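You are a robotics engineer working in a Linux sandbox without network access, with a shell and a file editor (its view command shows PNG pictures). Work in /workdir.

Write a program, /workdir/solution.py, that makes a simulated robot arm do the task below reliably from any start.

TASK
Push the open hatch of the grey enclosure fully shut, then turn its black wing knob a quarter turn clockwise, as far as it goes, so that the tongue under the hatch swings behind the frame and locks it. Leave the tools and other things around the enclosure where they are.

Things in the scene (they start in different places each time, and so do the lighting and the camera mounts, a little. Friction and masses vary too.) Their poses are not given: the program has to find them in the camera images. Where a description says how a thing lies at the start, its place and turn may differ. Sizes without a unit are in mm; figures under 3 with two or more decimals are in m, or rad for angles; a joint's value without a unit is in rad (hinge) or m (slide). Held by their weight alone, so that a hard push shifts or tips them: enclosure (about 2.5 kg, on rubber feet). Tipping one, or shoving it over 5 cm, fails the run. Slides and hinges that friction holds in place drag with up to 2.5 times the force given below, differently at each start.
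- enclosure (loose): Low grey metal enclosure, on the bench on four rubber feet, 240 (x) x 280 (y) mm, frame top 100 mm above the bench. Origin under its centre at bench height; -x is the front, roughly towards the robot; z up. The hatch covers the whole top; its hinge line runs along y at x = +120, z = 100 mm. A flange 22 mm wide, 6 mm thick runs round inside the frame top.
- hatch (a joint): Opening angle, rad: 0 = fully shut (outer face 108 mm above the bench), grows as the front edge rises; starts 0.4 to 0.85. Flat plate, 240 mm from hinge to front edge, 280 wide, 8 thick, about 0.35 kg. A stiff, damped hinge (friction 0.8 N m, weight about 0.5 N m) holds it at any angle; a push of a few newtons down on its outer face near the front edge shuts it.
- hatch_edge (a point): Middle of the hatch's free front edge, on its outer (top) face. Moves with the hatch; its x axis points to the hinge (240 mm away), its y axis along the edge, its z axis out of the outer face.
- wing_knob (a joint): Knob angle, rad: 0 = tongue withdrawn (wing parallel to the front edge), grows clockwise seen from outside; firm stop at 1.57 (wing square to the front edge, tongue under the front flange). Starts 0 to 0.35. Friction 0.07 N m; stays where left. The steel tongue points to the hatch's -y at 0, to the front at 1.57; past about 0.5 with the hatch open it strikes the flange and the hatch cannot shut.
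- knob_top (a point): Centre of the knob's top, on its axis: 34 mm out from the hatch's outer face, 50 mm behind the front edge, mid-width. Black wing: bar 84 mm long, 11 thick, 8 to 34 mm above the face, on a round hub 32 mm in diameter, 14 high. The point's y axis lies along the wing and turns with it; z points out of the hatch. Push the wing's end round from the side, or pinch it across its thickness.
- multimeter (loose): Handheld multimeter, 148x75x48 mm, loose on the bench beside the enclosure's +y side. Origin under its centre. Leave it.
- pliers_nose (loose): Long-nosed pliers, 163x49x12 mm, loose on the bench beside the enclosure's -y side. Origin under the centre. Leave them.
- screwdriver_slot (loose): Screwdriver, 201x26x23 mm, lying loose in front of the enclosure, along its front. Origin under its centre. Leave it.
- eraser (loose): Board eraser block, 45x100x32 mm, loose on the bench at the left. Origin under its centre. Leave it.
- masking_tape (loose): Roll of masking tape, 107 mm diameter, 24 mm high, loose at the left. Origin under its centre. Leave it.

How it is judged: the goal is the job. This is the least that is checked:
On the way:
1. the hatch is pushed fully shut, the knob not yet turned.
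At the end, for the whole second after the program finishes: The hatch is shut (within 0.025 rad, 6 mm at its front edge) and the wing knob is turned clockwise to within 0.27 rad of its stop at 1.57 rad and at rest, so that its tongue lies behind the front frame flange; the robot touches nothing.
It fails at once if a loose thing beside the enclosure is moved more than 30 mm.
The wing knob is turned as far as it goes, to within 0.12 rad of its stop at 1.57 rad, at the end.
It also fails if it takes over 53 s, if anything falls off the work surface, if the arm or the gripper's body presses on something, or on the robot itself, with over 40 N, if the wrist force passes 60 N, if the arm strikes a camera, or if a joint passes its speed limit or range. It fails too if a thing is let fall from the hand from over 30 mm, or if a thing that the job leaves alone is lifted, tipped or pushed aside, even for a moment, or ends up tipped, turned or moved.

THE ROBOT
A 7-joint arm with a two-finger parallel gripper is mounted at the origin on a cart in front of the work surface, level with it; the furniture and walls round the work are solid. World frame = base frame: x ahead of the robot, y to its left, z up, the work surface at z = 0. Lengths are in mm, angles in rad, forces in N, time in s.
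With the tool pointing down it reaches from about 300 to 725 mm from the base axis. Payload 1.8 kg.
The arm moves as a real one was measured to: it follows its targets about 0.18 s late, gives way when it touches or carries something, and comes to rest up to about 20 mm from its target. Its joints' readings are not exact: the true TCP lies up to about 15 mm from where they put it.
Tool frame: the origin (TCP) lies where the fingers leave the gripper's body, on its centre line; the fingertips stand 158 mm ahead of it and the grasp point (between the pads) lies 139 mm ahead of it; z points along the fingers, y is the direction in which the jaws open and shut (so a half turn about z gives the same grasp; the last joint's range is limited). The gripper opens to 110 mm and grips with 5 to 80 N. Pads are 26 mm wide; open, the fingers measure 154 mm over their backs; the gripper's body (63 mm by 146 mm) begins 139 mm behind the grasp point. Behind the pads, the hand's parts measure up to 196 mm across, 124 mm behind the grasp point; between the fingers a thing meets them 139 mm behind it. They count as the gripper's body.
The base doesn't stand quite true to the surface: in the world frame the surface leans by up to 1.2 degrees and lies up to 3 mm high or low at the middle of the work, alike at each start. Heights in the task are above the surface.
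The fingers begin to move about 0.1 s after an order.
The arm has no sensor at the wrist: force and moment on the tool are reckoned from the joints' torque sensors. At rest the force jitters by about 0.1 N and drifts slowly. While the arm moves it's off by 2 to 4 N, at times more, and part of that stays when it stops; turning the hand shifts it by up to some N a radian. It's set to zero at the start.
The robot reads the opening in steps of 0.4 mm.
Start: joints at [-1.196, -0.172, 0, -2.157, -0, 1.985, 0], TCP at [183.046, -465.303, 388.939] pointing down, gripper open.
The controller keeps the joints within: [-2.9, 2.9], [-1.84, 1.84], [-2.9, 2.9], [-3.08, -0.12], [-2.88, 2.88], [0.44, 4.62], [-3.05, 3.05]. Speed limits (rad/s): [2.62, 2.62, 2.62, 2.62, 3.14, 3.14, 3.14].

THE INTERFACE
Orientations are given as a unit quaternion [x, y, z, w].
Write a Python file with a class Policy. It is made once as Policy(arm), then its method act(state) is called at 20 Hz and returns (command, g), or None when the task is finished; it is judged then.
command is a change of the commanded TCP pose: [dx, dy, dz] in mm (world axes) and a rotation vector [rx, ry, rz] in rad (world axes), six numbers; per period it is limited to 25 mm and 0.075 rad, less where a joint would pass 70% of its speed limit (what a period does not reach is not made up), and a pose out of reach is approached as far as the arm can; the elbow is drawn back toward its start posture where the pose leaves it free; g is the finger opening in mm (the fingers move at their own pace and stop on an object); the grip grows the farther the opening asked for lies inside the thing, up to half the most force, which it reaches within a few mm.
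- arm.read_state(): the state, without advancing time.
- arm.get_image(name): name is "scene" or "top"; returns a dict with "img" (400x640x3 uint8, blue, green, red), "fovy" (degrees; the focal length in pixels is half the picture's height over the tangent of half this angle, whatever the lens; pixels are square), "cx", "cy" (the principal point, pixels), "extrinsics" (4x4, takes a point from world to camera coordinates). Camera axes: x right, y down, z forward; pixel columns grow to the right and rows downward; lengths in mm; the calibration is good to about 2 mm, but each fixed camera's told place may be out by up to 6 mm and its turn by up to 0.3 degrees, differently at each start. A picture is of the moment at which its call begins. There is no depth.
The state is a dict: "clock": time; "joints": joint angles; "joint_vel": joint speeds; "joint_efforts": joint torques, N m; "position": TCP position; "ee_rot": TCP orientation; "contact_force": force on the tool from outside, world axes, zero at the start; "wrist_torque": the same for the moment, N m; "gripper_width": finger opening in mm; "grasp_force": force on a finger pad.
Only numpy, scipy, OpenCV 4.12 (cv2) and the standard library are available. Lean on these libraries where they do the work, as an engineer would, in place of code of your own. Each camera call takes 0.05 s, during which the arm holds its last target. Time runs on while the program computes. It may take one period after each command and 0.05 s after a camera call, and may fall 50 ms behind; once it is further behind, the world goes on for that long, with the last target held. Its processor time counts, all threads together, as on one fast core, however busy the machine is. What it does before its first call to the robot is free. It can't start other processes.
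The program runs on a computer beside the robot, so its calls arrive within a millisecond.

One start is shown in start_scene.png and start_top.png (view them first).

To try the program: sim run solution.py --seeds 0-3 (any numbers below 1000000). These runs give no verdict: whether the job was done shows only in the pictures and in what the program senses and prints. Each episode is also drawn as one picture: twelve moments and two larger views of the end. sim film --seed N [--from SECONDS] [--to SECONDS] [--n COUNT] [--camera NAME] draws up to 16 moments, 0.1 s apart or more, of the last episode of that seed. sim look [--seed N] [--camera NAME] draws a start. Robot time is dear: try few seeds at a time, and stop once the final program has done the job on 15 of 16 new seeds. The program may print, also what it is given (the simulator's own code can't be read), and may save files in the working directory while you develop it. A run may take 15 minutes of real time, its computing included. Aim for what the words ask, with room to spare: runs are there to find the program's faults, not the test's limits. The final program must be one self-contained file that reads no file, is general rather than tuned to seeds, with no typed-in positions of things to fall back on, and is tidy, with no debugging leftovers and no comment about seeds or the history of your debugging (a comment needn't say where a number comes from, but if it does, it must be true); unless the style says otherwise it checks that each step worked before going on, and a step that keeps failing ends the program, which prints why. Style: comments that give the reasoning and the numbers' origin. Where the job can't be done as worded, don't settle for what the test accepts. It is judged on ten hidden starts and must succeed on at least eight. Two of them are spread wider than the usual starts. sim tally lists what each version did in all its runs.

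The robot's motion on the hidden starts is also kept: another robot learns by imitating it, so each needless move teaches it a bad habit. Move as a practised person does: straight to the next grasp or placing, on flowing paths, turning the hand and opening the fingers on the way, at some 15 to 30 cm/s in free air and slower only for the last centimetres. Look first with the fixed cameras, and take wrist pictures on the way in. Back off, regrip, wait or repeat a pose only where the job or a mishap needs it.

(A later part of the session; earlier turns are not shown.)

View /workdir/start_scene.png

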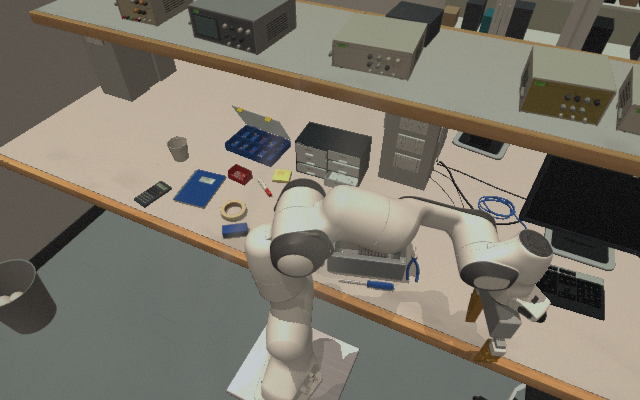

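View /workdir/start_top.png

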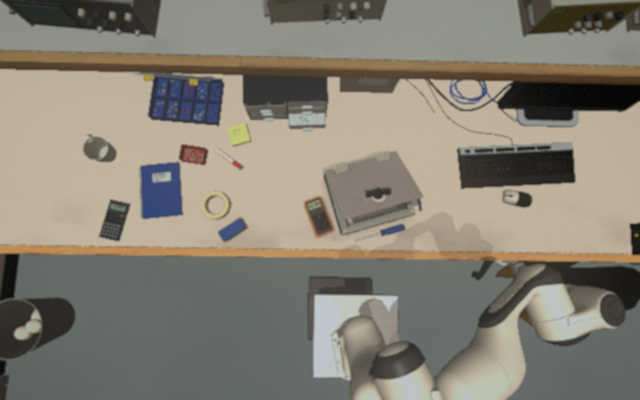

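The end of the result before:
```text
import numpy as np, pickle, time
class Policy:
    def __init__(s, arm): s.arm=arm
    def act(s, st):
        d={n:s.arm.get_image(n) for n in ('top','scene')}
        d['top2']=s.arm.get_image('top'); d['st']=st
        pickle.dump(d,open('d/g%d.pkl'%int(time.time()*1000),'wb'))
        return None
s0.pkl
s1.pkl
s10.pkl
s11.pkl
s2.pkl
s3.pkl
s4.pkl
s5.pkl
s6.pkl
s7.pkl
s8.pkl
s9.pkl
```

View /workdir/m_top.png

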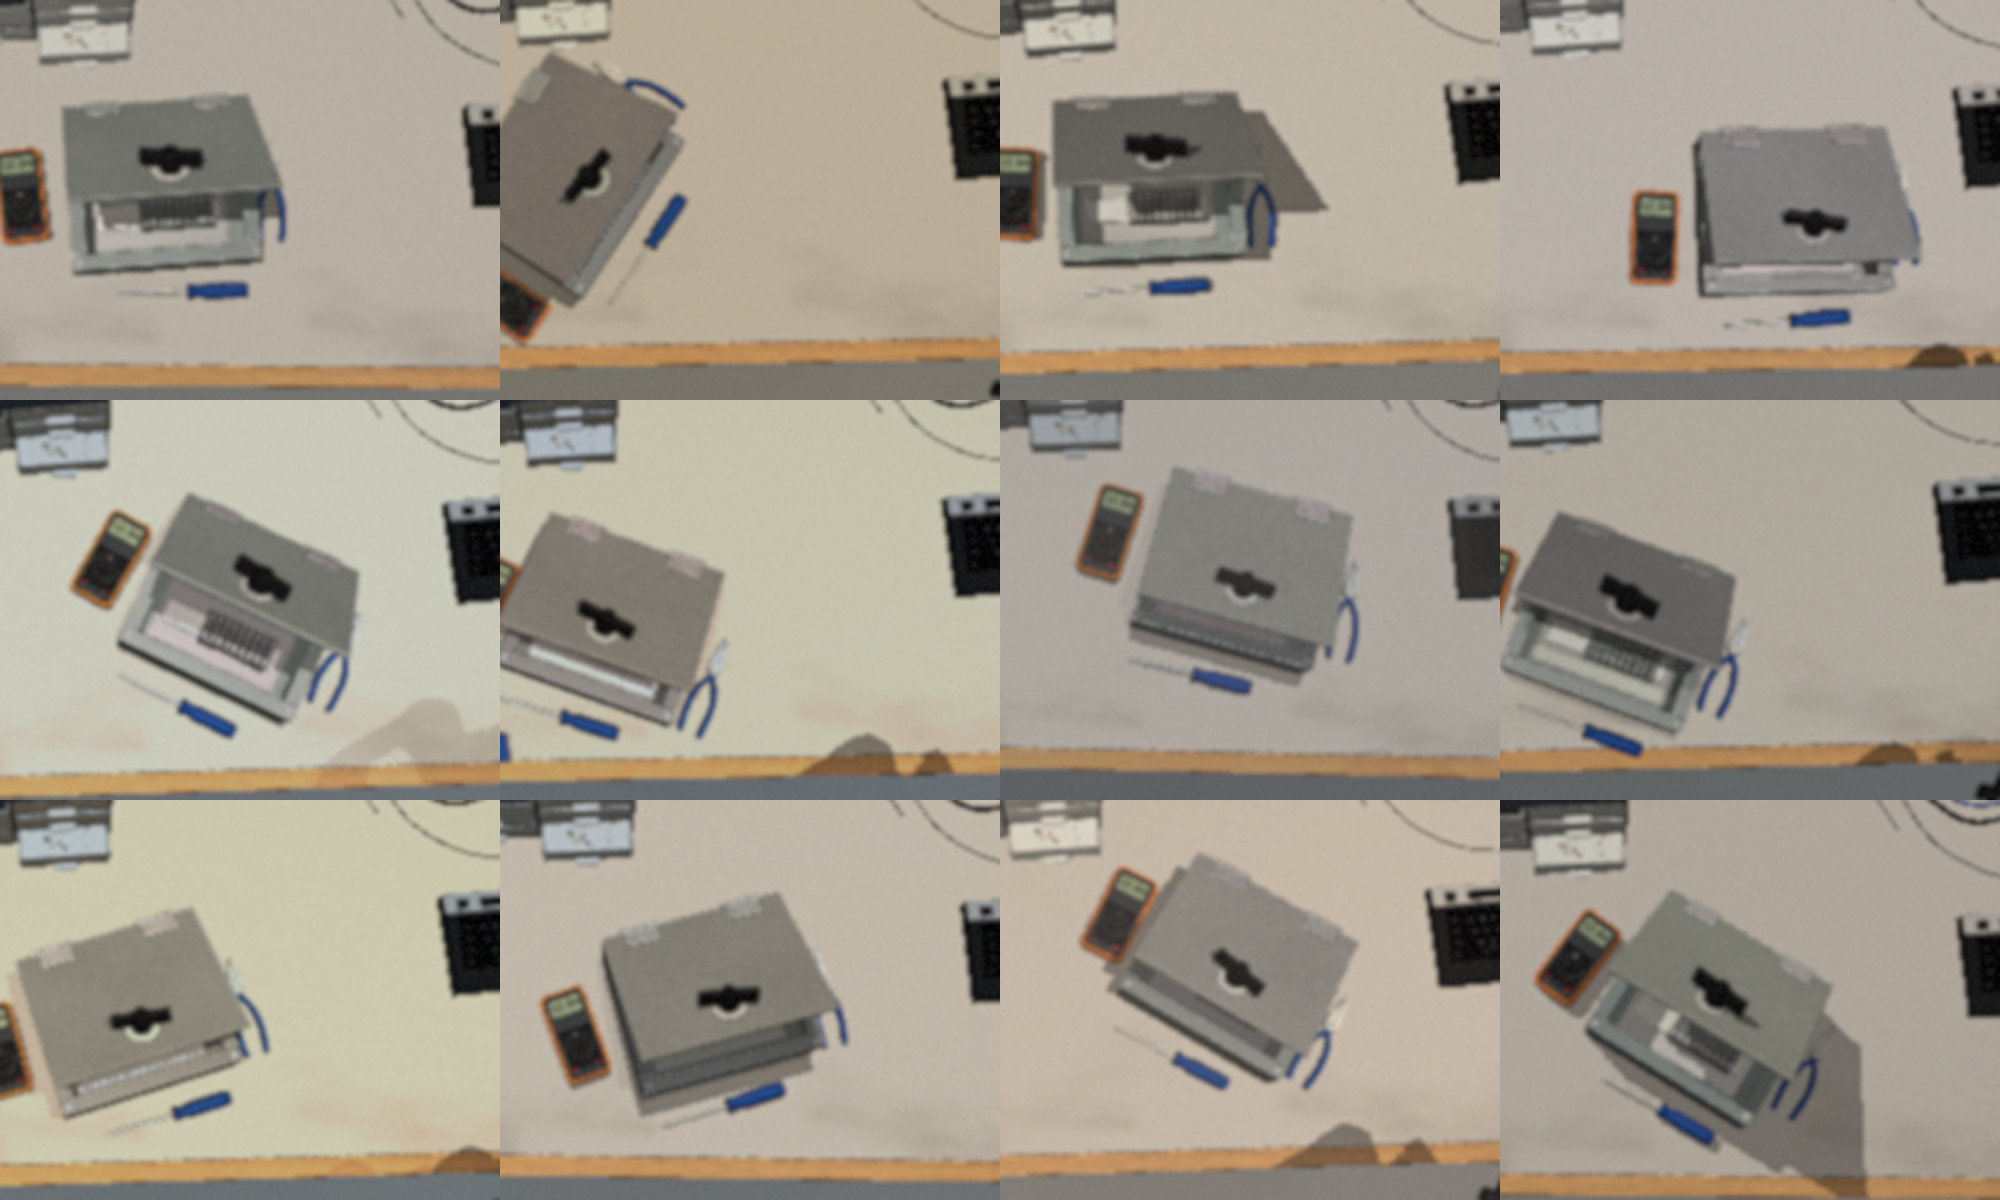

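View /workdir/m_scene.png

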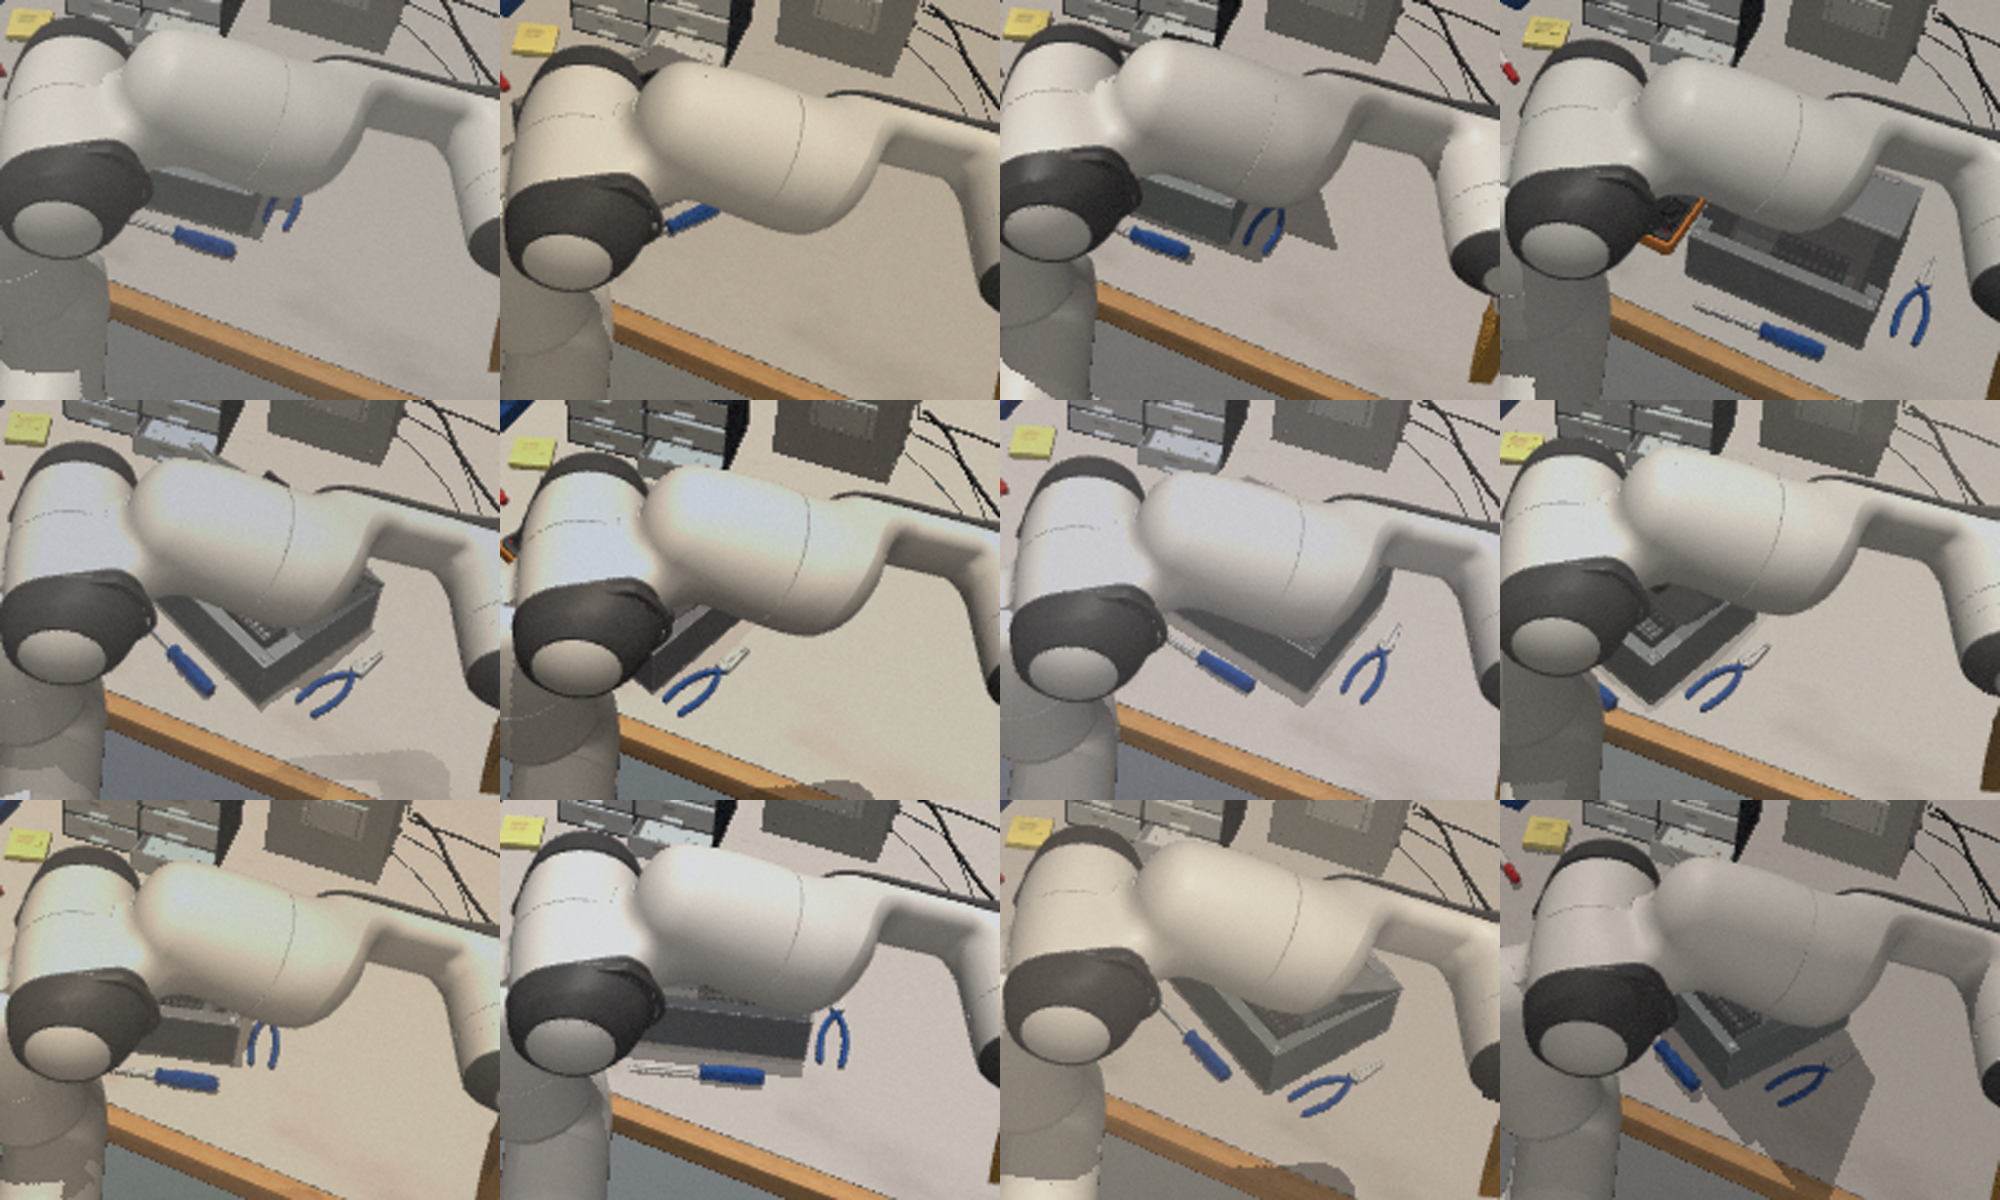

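```bash
cd /workdir; cat > chk.py <<'E'
import pickle,cv2,numpy as np
d=pickle.load(open('d/s0.pkl','rb'))
cv2.imwrite('a.png',cv2.resize(np.vstack([d['top']['img'],d['scene']['img']]),None,fx=2,fy=2,interpolation=cv2.INTER_CUBIC))
for i in (0,4,8):
  d=pickle.load(open(f'd/s{i}.pkl','rb'))
  im=d['top']['img'].astype(float); print('noise',(im-d['top2']['img']).std())
  g=np.gradient(cv2.GaussianBlur(im[...,0],(0,0),1),axis=0)
  for lo,hi,s in ((235,275,-1),(60,95,1)):
    xs=np.arange(20,620); ys=lo+np.argmax(s*g[lo:hi,xs],0); k=np.ones(len(xs),bool)
    for t in (8,5,3,2,1.2,1,1):
      p=np.polyfit(xs[k]-315,ys[k],2); k=abs(np.polyval(p,xs-315)-ys)<t
    print(p,k.sum(),'k1~',p[0]*378**2/(p[2]-198))
E
python3 chk.py
```

View /workdir/a.png

```text
noise 1.648817252363181
[9.88209098e-07 6.64882612e-03 2.55309923e+02] 548 k1~ 0.002463783940847686
[-1.04774898e-05  6.15867085e-03  8.44209024e+01] 399 k1~ 0.013180820146628752
noise 1.7089631913523404
[-8.91655990e-08 -2.78540603e-02  2.59015912e+02] 544 k1~ -0.00020880352435073018
[-1.49529948e-05 -2.37588811e-02  8.89308982e+01] 465 k1~ 0.019588899814032817
noise 1.7039235312223655
[-1.41569855e-08 -2.70526805e-02  2.54528325e+02] 529 k1~ -3.578394925149653e-05
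[-1.24726661e-05 -2.14258185e-02  8.48054032e+01] 460 k1~ 0.015744076792461526
```

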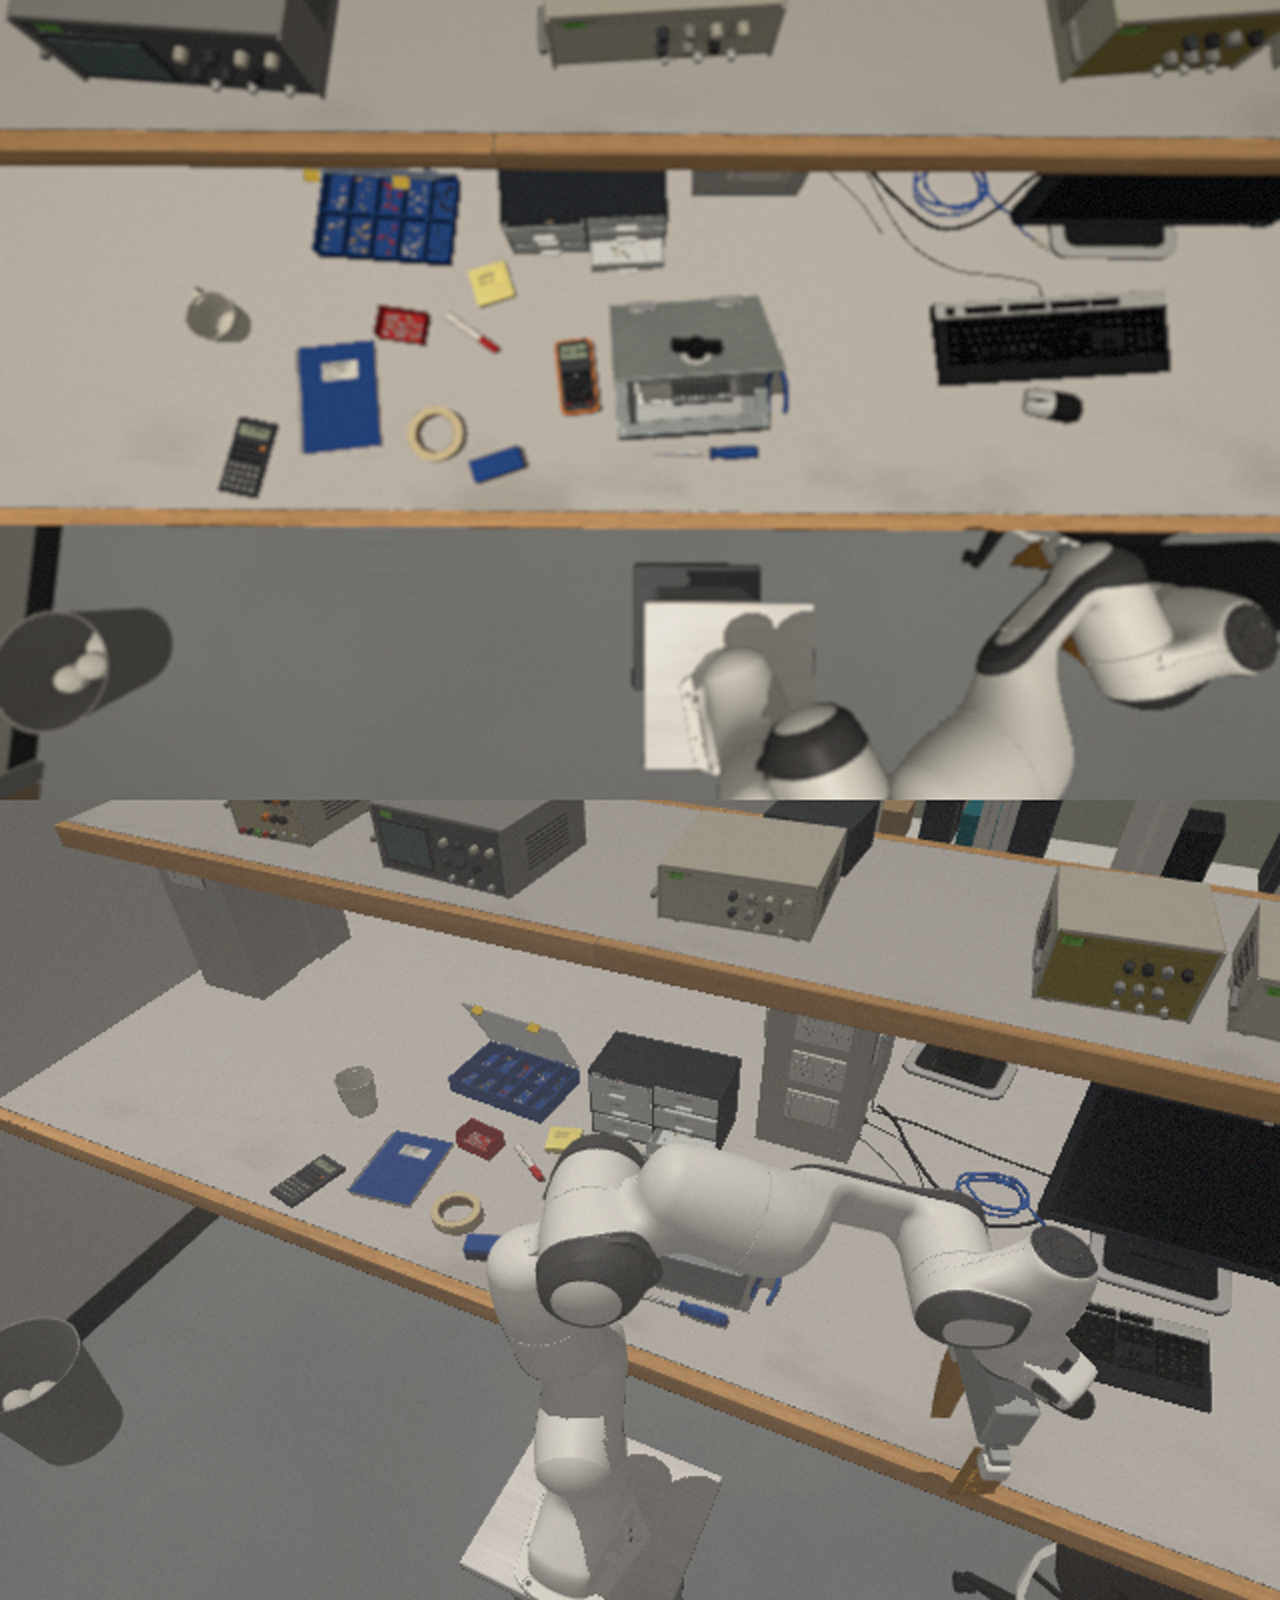

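```bash
cd /workdir; cat > vis.py <<'E'
"""Shut the enclosure's hatch and lock it with the wing knob.

One picture from the top camera gives the enclosure's pose, the hatch angle and the knob angle.
The closed fingertips push the hatch down beside the knob, hop over to the wing, pinch it and
turn it until its stop is felt. Camera and arm may disagree by some 20 mm, so whatever has to be
finer than that (the hatch's height, the knob's axis, the stop) is found by touch.

Units: mm, rad, N, N m, s.
"""
import cv2
import numpy as np
from scipy.interpolate import BSpline
from scipy.ndimage import map_coordinates
from scipy.optimize import least_squares
from scipy.spatial.transform import Rotation

# Geometry from the task description. "Hatch coordinates" start at the hinge line's middle:
# x points away from the front edge, y along the hinge, z out of the outer face.
HINGE_X, HINGE_Z = 120.0, 100.0
HATCH_LENGTH, HATCH_HALF_WIDTH, FACE = 240.0, 140.0, 8.0
KNOB_X = -190.0
WING_HALF_LENGTH, WING_THICKNESS = 42.0, 11.0
WING_BOTTOM, WING_TOP = FACE + 8.0, FACE + 34.0
WING_MIDDLE = np.array([KNOB_X, 0.0, (WING_BOTTOM + WING_TOP) / 2])
KNOB_STOP = 1.57
FINGER_LENGTH = 158.0
DT = 0.05
UP = np.array([0.0, 0.0, 1.0])


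class StepFailed(Exception):
    """A step could not be done; the message says why."""


# ---------------------------------------------------------------- seeing

class Picture:
    """A camera image with its pinhole model."""

    def __init__(self, shot):
        self.colour = shot["img"].astype(np.float32)
        self.brightness = shot["img"].max(axis=2)
        self.focal = self.colour.shape[0] / 2 / np.tan(np.radians(shot["fovy"]) / 2)
        self.centre = np.array([shot["cx"], shot["cy"]])
        extrinsics = np.asarray(shot["extrinsics"])
        self.rot, self.shift = extrinsics[:3, :3], extrinsics[:3, 3]

    def project(self, points):
        seen = points @ self.rot.T + self.shift
        return self.focal * seen[..., :2] / seen[..., 2:] + self.centre

    def on_plane(self, pixels, point, normal):
        """Where the pixels' rays meet the plane through `point`."""
        flat = (pixels - self.centre) / self.focal
        rays = np.concatenate([flat, np.ones_like(flat[..., :1])], axis=-1) @ self.rot
        eye = -self.shift @ self.rot
        return eye + rays * (((point - eye) @ normal) / (rays @ normal))[..., None]

    def contrast(self, pixels, normals):
        """Colour difference between one pixel ahead and one behind, along the normals."""
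        def sample(at):
            grid = at.reshape(at.shape[0], -1, 2).astype(np.float32)
            return cv2.remap(self.colour, grid, None, cv2.INTER_LINEAR,
                             borderMode=cv2.BORDER_REPLICATE)
        step = sample(pixels + normals) - sample(pixels - normals)
        return np.linalg.norm(step, axis=-1).reshape(pixels.shape[:-1])


def hatch_to_world(pose, points):
    """World places of hatch points. pose = (x, y, yaw, hatch angle), or an array of such."""
    x, y, yaw, angle = np.moveaxis(np.asarray(pose, float), -1, 0)
    px, py, pz = np.moveaxis(np.asarray(points, float), -1, 0)
    ahead = HINGE_X + px * np.cos(angle) + pz * np.sin(angle)
    return np.stack([x + ahead * np.cos(yaw) - py * np.sin(yaw),
                     y + ahead * np.sin(yaw) + py * np.cos(yaw),
                     HINGE_Z - px * np.sin(angle) + pz * np.cos(angle)], axis=-1)


def outline(picture, pose, per_side):
    """Pixels along the four sides of the hatch's outer face, and the sides' normals there."""
    corners = np.array([[0, -1, 1], [0, 1, 1], [-1, 1, 1], [-1, -1, 1]])
    corners = corners * [HATCH_LENGTH, HATCH_HALF_WIDTH, FACE]
    starts = picture.project(hatch_to_world(pose[..., None, :], corners))
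    sides = np.roll(starts, -1, axis=-2) - starts
    starts, sides = (np.repeat(a, per_side, axis=-2) for a in (starts, sides))
    along = np.tile(np.linspace(0.06, 0.94, per_side), 4)[:, None]
    normals = sides[..., ::-1] * [1, -1] / np.linalg.norm(sides, axis=-1, keepdims=True)
    return starts + along * sides, normals


def knob_candidates(picture):
    """Pixel lists of the dark blobs within the arm's reach that are about the wing's size."""
    # Closing with a window wider than the hub (about 10 px) paints the knob over with hatch.
    around = cv2.morphologyEx(cv2.medianBlur(picture.brightness, 5), cv2.MORPH_CLOSE,
                              np.ones((17, 17), np.uint8))
    dark = (picture.brightness < 0.5 * around).astype(np.uint8)
    count, labels, stats, _ = cv2.connectedComponentsWithStats(dark)
    for label in range(1, count):
        if not 60 < stats[label, cv2.CC_STAT_AREA] < 500:
            continue
        pixels = np.argwhere(labels == label)[:, ::-1].astype(float)
        # Over the range of start angles the wing stands 200 to 260 mm above the bench.
        places = picture.on_plane(pixels, 230.0 * UP, UP)[:, :2]
        middle, size, _ = cv2.minAreaRect(places.astype(np.float32))
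        if middle[0] > 200 and np.hypot(*middle) < 800 and 60 < max(size) < 130 and min(size) < 65:
            yield pixels


def search_pose(picture, knob_pixel):
    """Of the poses that put the wing at this pixel, the one whose outline has most contrast."""
    yaw, angle = np.meshgrid(np.arange(-1.6, 1.61, 0.04), np.arange(0.25, 1.05, 0.03))
    poses = np.zeros((yaw.size, 4))
    poses[:, 2], poses[:, 3] = yaw.ravel(), angle.ravel()
    wings = hatch_to_world(poses, WING_MIDDLE)
    poses[:, :2] = (picture.on_plane(knob_pixel, wings, UP) - wings)[:, :2]
    # The root keeps one strong foreign edge from outvoting four faint true ones.
    votes = np.sqrt(picture.contrast(*outline(picture, poses, 8))).mean(axis=1)
    return poses[votes.argmax()]


def refine_pose(picture, pose):
    """Snap the outline to nearby edges. Returns the pose and the share of it that lies on one."""
    for reach in (3.0, 2.0, 2.0):
        pixels, normals = outline(picture, pose, 24)
        offsets = np.arange(-reach, reach + 0.1, 0.25)
        probes = pixels[:, None] + offsets[:, None] * normals[:, None]
        contrast = picture.contrast(probes, normals[:, None])
        edges = probes[np.arange(len(probes)), contrast.argmax(axis=1)]
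        fit = least_squares(lambda p: ((outline(picture, p, 24)[0] - edges) * normals).sum(axis=1),
                            pose, loss="cauchy", f_scale=0.5, x_scale=[1, 1, 0.01, 0.01], ftol=1e-3)
        pose = fit.x
    # Pixel noise is about one grey level, so a step of 10 is a real edge.
    return pose, np.mean((np.abs(fit.fun) < 1.2) & (contrast.max(axis=1) > 10))


def wing_angle(picture, pose, pixels):
    """Knob angle: the blob's long axis, laid into the plane half way up the wing."""
    middle = hatch_to_world(pose, WING_MIDDLE)
    axes = hatch_to_world(pose, WING_MIDDLE + np.eye(3)) - middle
    flat = (picture.on_plane(pixels, middle, axes[2]) - middle) @ axes[:2].T
    long_axis = np.linalg.eigh(np.cov(flat.T))[1][:, 1]
    return np.arctan(long_axis[0] / long_axis[1])
E
cat > tv.py <<'E'
import pickle,sys,time,glob
from vis import *
T=[]
for i in range(int(sys.argv[1]),int(sys.argv[2])):
    d=pickle.load(open(f'd/s{i}.pkl','rb'))
    for k in ('top2','top'):
        t=time.process_time();P=Picture(d[k]);R=[]
        for px in knob_candidates(P):
            p,s=refine_pose(P,search_pose(P,px.mean(0)));R.append((s,p,px))
        R.sort(key=lambda r:-r[0]);s,p,px=R[0]
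        w=hatch_to_world(p,WING_MIDDLE)
        print(i,p.round(3).tolist(),'knob %.3f'%wing_angle(P,p,px),[round(float(r[0]),2) for r in R],len(px),(P.project(w)-px.mean(0)).round(1),'%.2fs'%(time.process_time()-t))
    c=P.project(hatch_to_world(p,[-140,0,0])).astype(int)-62
    im=d['top']['img'].copy(); im[px[:,1].astype(int),px[:,0].astype(int),0]=150
    im=cv2.resize(im[c[1]:c[1]+125,c[0]:c[0]+125],None,fx=4,fy=4,interpolation=cv2.INTER_CUBIC)
    for q in outline(P,p,12)[0]: cv2.circle(im,tuple(((q-c+.5)*4).astype(int)),1,(0,0,255),-1)
    for q in P.project(hatch_to_world(p*[1,1,1,0],[[-240,y,0] for y in np.linspace(-140,140,9)])): cv2.circle(im,tuple(((q-c+.5)*4).astype(int)),2,(0,255,0),-1)
    T.append(im)
cv2.imwrite('a.png',np.vstack([np.hstack(T[i:i+4]) for i in range(0,len(T),4)]))
E
python3 tv.py 0 12
```

View /workdir/a.png

```text
0 [589.191, 80.777, 0.076, 0.743] knob 0.224 [0.98, 0.28, 0.25] 179 [-0.3  1. ] 0.07s
0 [588.542, 80.686, 0.073, 0.747] knob 0.225 [0.97, 0.54, 0.28, 0.27] 180 [-0.2  1. ] 0.08s
1 [569.703, 202.083, 0.979, 0.342] knob 0.142 [0.81, 0.48, 0.36, 0.3] 137 [3.3 1.1] 0.08s
1 [569.458, 202.017, 0.976, 0.339] knob 0.138 [0.79, 0.41, 0.3] 137 [3.3 1.3] 0.07s
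2 [580.331, 82.106, 0.024, 0.786] knob 0.307 [0.79, 0.24] 172 [-0.  1.] 0.05s
2 [580.718, 82.215, 0.022, 0.783] knob 0.297 [0.79, 0.2] 170 [-0.1  0.9] 0.05s
3 [523.51, -133.527, 0.026, 0.455] knob 0.204 [0.83, 0.45, 0.3] 147 [0.4 1.4] 0.06s
3 [523.557, -133.661, 0.025, 0.454] knob 0.215 [0.85, 0.45, 0.3] 146 [0.3 1.5] 0.06s
4 [547.966, -54.121, -0.482, 0.809] knob 0.515 [0.99, 0.36, 0.32] 179 [-0.6  0.6] 0.08s
4 [548.135, -54.326, -0.481, 0.809] knob 0.550 [0.98, 0.58, 0.38, 0.3] 178 [-0.5  0.5] 0.10s
5 [525.675, 141.869, -0.367, 0.471] knob 0.181 [0.81, 0.31, 0.31] 147 [-1.5  3.3] 0.07s
5 [525.532, 141.87, -0.369, 0.471] knob 0.182 [0.81, 0.48, 0.33, 0.31] 143 [-1.5  3.3] 0.08s
6 [595.347, -60.528, -0.253, 0.4] knob 0.059 [0.85, 0.29, 0.27] 123 [-0.4 -0.6] 0.06s
6 [595.22, -60.586, -0.254, 0.4] knob 0.064 [0.85, 0.34, 0.31] 124 [-0.3 -0.5] 0.06s
7 [504.618, 108.225, -0.367, 0.801] knob 0.402 [0.94, 0.45, 0.3, 0.28] 185 [-0.6  0.9] 0.09s
7 [504.123, 108.503, -0.366, 0.804] knob 0.410 [0.94, 0.65, 0.34, 0.28] 182 [-0.7  0.9] 0.09s
8 [538.04, 104.071, 0.281, 0.427] knob 0.216 [0.82, 0.38, 0.31] 138 [0.4 2.6] 0.07s
8 [537.963, 104.153, 0.281, 0.43] knob 0.216 [0.85, 0.61, 0.61, 0.49, 0.41, 0.38] 137 [0.3 2.5] 0.12s
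9 [567.939, 8.435, 0.278, 0.516] knob 0.242 [0.88, 0.42, 0.35, 0.22] 148 [-0.2 -0. ] 0.09s
9 [568.012, 8.235, 0.281, 0.516] knob 0.234 [0.88, 0.39, 0.35, 0.24] 152 [-0.2  0. ] 0.08s
10 [593.413, -75.422, -0.562, 0.438] knob 0.304 [0.92, 0.44, 0.22] 132 [-0.1  0.1] 0.06s
10 [593.525, -75.383, -0.561, 0.436] knob 0.296 [0.94, 0.39, 0.2] 131 [-0.2  0. ] 0.06s
11 [555.667, 2.922, -0.557, 0.673] knob 0.245 [0.85, 0.36, 0.27] 183 [-0.9 -0.1] 0.06s
11 [555.452, 3.294, -0.559, 0.675] knob 0.267 [0.85, 0.3, 0.28] 180 [-0.8 -0. ] 0.06s
```

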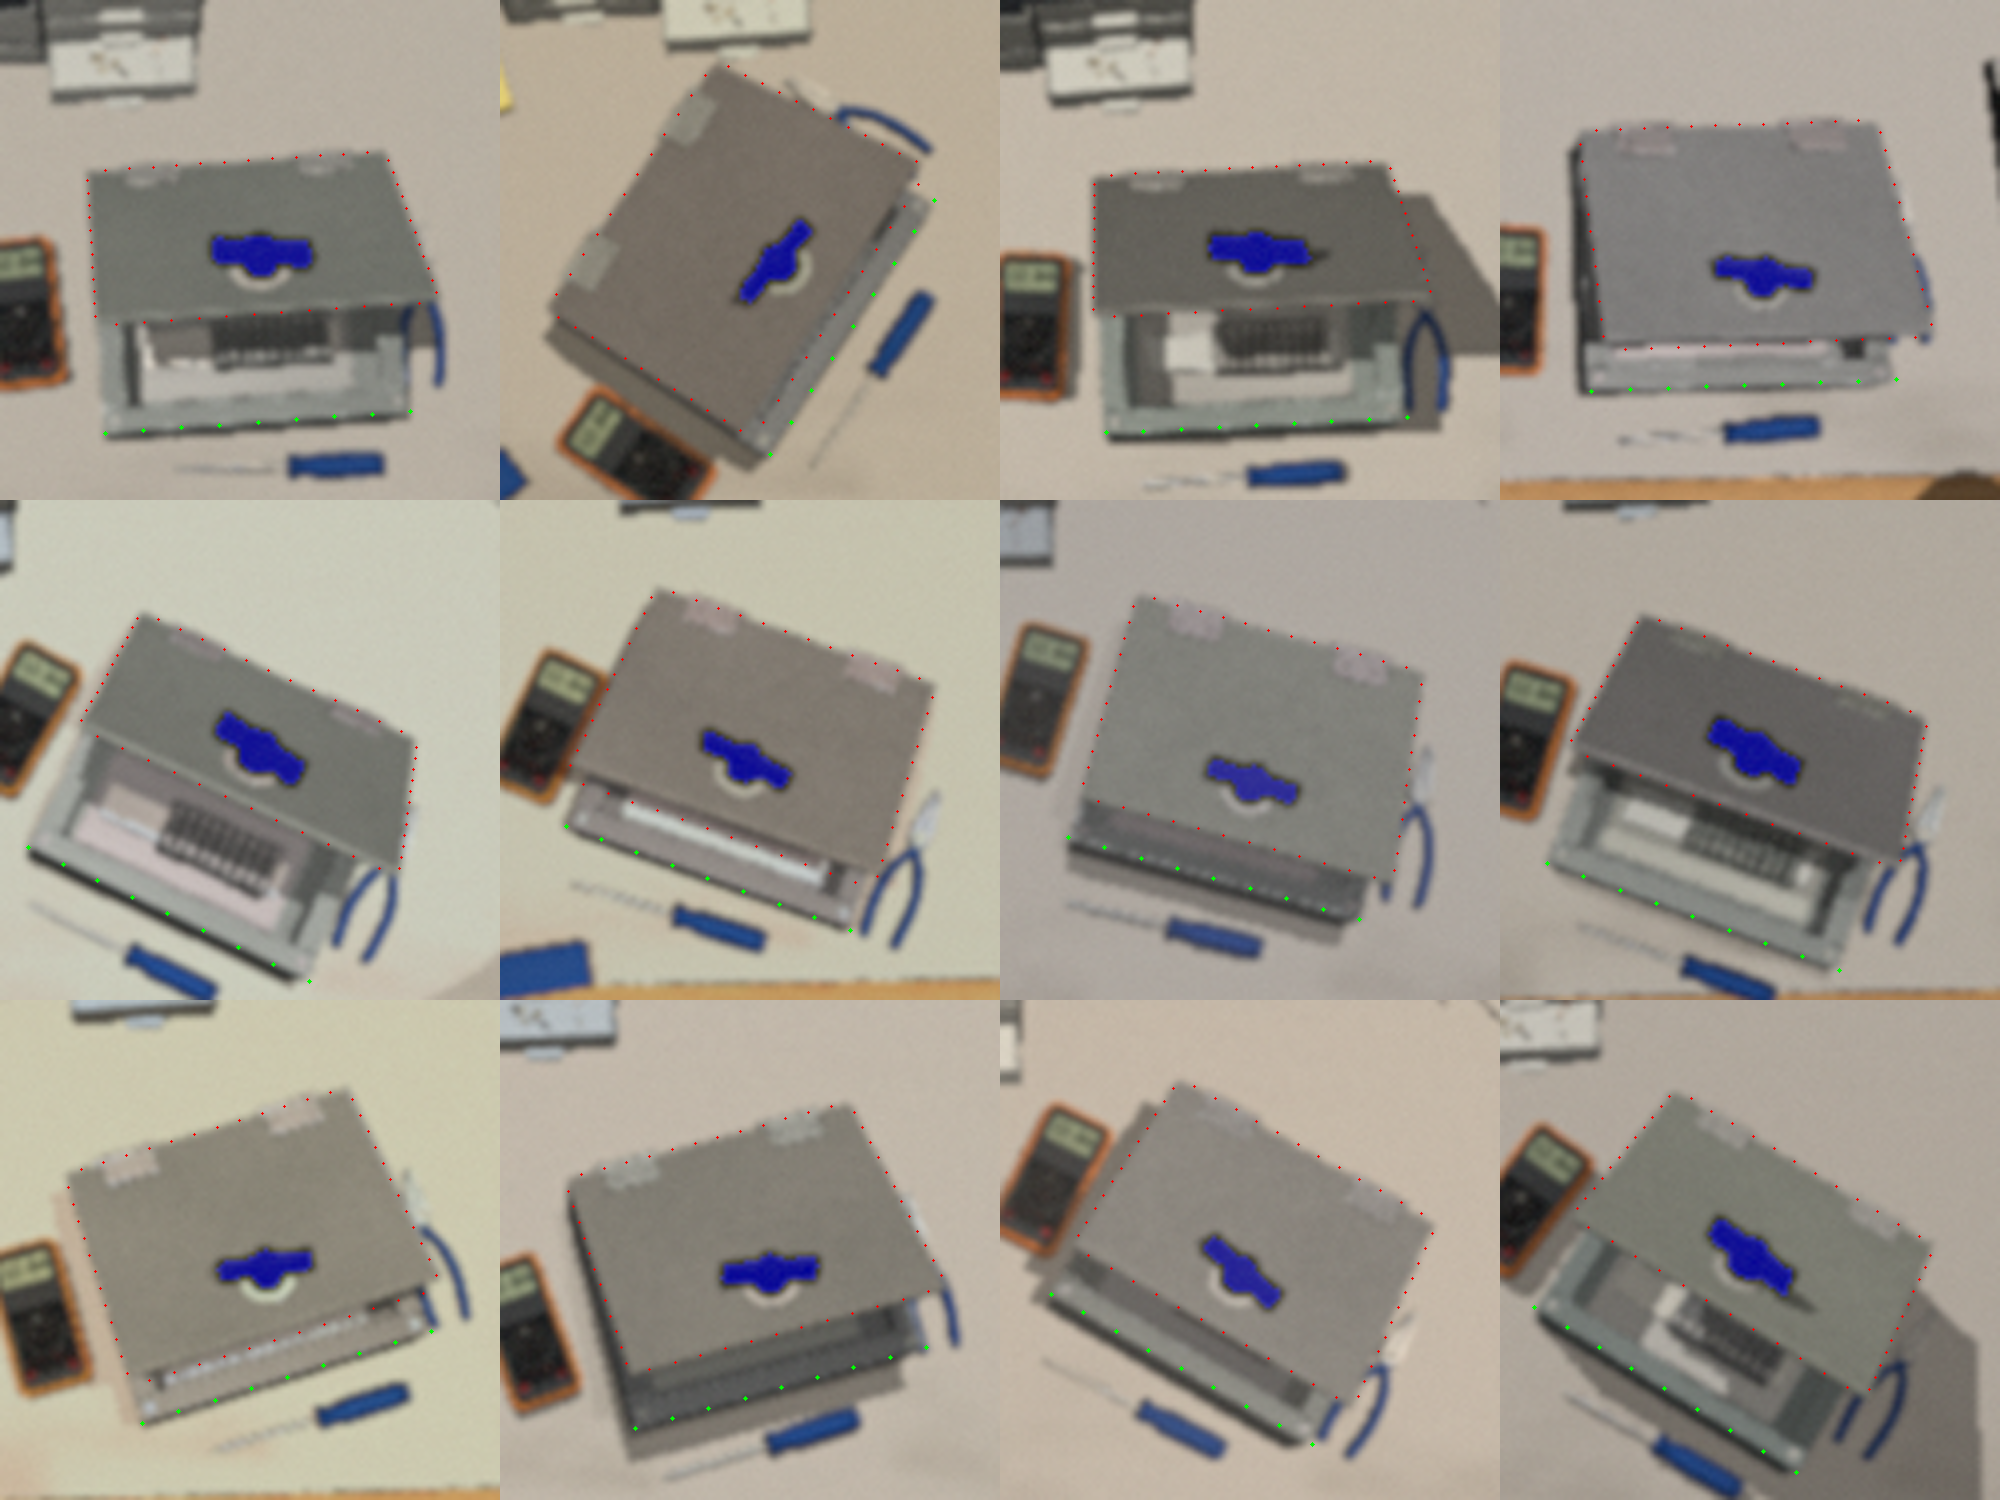

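```bash
cd /workdir; python3 - <<'E'
s=open('vis.py').read()
s=s[:s.index('def refine_pose')]
s=s.replace("from scipy.ndimage import map_coordinates\n","")
s=s.replace("sides[..., ::-1] * [1, -1]","sides[..., ::-1] * [-1, 1]").replace("and the sides' normals there","and the outward normals there")
s=s.replace("KNOB_STOP = 1.57","HUB_RADIUS, HUB_TOP = 16.0, FACE + 14.0\nKNOB_STOP = 1.57")
s+='''def refine_pose(picture, pose, knob_pixel):
    """Snap the outline to nearby edges. Returns the pose and the share of it that lies on one."""
    offsets = np.arange(-3.0, 3.1, 0.25)
    for _ in range(2):
        pixels, normals = outline(picture, pose, 24)
        probes = pixels[:, None] + offsets[:, None] * normals[:, None]
        contrast = picture.contrast(probes, normals[:, None])
        # The face is plain, so its rim is the first edge met going outward; edges inside the
        # box are often stronger. Pixel noise is about one grey level, so a step of 10 is real.
        peaks = contrast[:, 1:-1] >= np.maximum(np.maximum(contrast[:, :-2], contrast[:, 2:]), 10)
        found = peaks.any(axis=1)
        edges = probes[np.arange(len(probes)), peaks.argmax(axis=1) + 1]

        def misfit(trial):
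            rim = ((outline(picture, trial, 24)[0] - edges) * normals).sum(axis=1)[found]
            knob = picture.project(hatch_to_world(trial, WING_MIDDLE)) - knob_pixel
            return np.concatenate([rim, np.tile(knob, 12)])  # The knob counts as half a side.

        fit = least_squares(misfit, pose, loss="soft_l1", f_scale=0.5,
                            x_scale=[1, 1, 0.01, 0.01], ftol=1e-3)
        pose = fit.x
    return pose, np.sum(np.abs(fit.fun[:found.sum()]) < 1.0) / len(found)


def long_axis(mask):
    """Direction of a blob's long axis, as a complex number at twice its angle."""
    moments = cv2.moments(mask, binaryImage=True)
    return complex(moments["mu20"] - moments["mu02"], 2 * moments["mu11"])


def wing_angle(picture, pose, pixels):
    """The knob angle at which the knob's drawn silhouette leans as the blob does.

    The wing's flank shows on a tilted hatch, so the blob's own lean is not the wing's.
    """
    spread = np.cov(pixels.T)
    seen = complex(spread[0, 0] - spread[1, 1], 2 * spread[0, 1])  # Its phase is twice the lean.
    bar = np.array([[x * WING_THICKNESS / 2, y * WING_HALF_LENGTH, z]
                    for x in (-1, 1) for y in (-1, 1) for z in (WING_BOTTOM, WING_TOP)])
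    hub = np.array([[HUB_RADIUS * np.cos(a), HUB_RADIUS * np.sin(a), z]
                    for a in np.arange(16) * np.pi / 8 for z in (FACE, HUB_TOP)])

    def lean_error(angle):
        canvas = np.zeros((200, 200), np.uint8)
        for part in (Rotation.from_rotvec(-angle * UP).apply(bar), hub):
            corners = picture.project(hatch_to_world(pose, part + [KNOB_X, 0, 0]))
            corners = np.rint(4 * (corners - pixels.mean(axis=0)) + 100).astype(np.int32)
            cv2.fillConvexPoly(canvas, cv2.convexHull(corners), 1)
        drawn = cv2.moments(canvas)
        return abs(np.angle(complex(drawn["mu20"] - drawn["mu02"], 2 * drawn["mu11"]) / seen))

    return min(np.arange(-0.1, 0.5, 0.02), key=lean_error)
'''
a=s.index('def long_axis');b=s.index('def wing_angle');s=s[:a]+s[b:]
open('vis.py','w').write(s)
E
sed -i 's/search_pose(P,px.mean(0)))/search_pose(P,px.mean(0)),px.mean(0))/' tv.py; python3 tv.py 0 12
```

View /workdir/a.png

```text
0 [588.646, 80.89, 0.07, 0.768] knob 0.180 [0.76, 0.31, 0.31] 179 [-0.3 -0.2] 0.07s
0 [588.087, 80.875, 0.067, 0.775] knob 0.180 [0.72, 0.6, 0.3, 0.28] 180 [-0.3 -0.4] 0.07s
1 [568.092, 203.861, 0.962, 0.427] knob 0.140 [0.76, 0.38, 0.34, 0.31] 137 [ 0.6 -0.3] 0.07s
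1 [567.865, 203.71, 0.964, 0.428] knob 0.160 [0.76, 0.36, 0.3] 137 [ 0.6 -0.3] 0.06s
2 [578.474, 81.898, 0.034, 0.829] knob 0.260 [0.69, 0.15] 172 [-0.  -0.7] 0.05s
2 [579.003, 82.072, 0.031, 0.826] knob 0.240 [0.66, 0.2] 170 [-0.1 -0.8] 0.05s
3 [523.802, -131.788, 0.004, 0.497] knob 0.220 [0.86, 0.45, 0.33] 147 [ 0.  -0.3] 0.06s
3 [523.668, -131.865, 0.006, 0.499] knob 0.220 [0.84, 0.45, 0.17] 146 [-0.1 -0.3] 0.05s
4 [548.485, -53.645, -0.487, 0.84] knob 0.320 [0.98, 0.29, 0.17] 179 [ 0.  -1.1] 0.06s
4 [548.501, -53.44, -0.488, 0.841] knob 0.340 [0.94, 0.53, 0.29, 0.28] 178 [ 0.  -1.1] 0.08s
5 [525.42, 141.175, -0.356, 0.559] knob 0.160 [0.84, 0.21, 0.18] 147 [-0.2 -0.1] 0.06s
5 [525.822, 141.176, -0.358, 0.557] knob 0.160 [0.84, 0.35, 0.2, 0.19] 143 [-0.2 -0.1] 0.08s
6 [595.703, -61.367, -0.25, 0.393] knob 0.080 [0.89, 0.26, 0.23] 123 [-0.2 -0.4] 0.06s
6 [595.887, -61.282, -0.252, 0.39] knob 0.080 [0.9, 0.21, 0.2] 124 [-0.3 -0.3] 0.06s
7 [503.372, 108.797, -0.367, 0.846] knob 0.280 [0.92, 0.38, 0.3, 0.27] 185 [ 0.1 -1. ] 0.08s
7 [503.137, 108.842, -0.372, 0.847] knob 0.280 [0.93, 0.53, 0.33, 0.24] 182 [ 0. -1.] 0.08s
8 [537.21, 104.694, 0.275, 0.5] knob 0.220 [0.89, 0.36, 0.32] 138 [-0.4  0.1] 0.06s
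8 [537.269, 104.779, 0.277, 0.498] knob 0.220 [0.9, 0.58, 0.5, 0.45, 0.33, 0.33] 137 [-0.4  0.1] 0.10s
9 [568.414, 8.114, 0.275, 0.513] knob 0.240 [0.9, 0.35, 0.31, 0.22] 148 [-0.1 -0. ] 0.07s
9 [567.874, 7.845, 0.275, 0.516] knob 0.220 [0.92, 0.34, 0.32, 0.28] 152 [-0.1  0. ] 0.07s
10 [594.07, -75.59, -0.558, 0.435] knob 0.280 [0.9, 0.29, 0.2] 132 [-0.1  0. ] 0.05s
10 [594.423, -76.013, -0.559, 0.431] knob 0.260 [0.93, 0.32, 0.17] 131 [-0.1 -0. ] 0.06s
11 [555.739, 2.483, -0.558, 0.674] knob 0.180 [0.85, 0.28, 0.18] 183 [-0.8 -0.2] 0.06s
11 [555.663, 2.736, -0.558, 0.675] knob 0.180 [0.86, 0.22, 0.22] 180 [-0.6 -0.1] 0.06s
```

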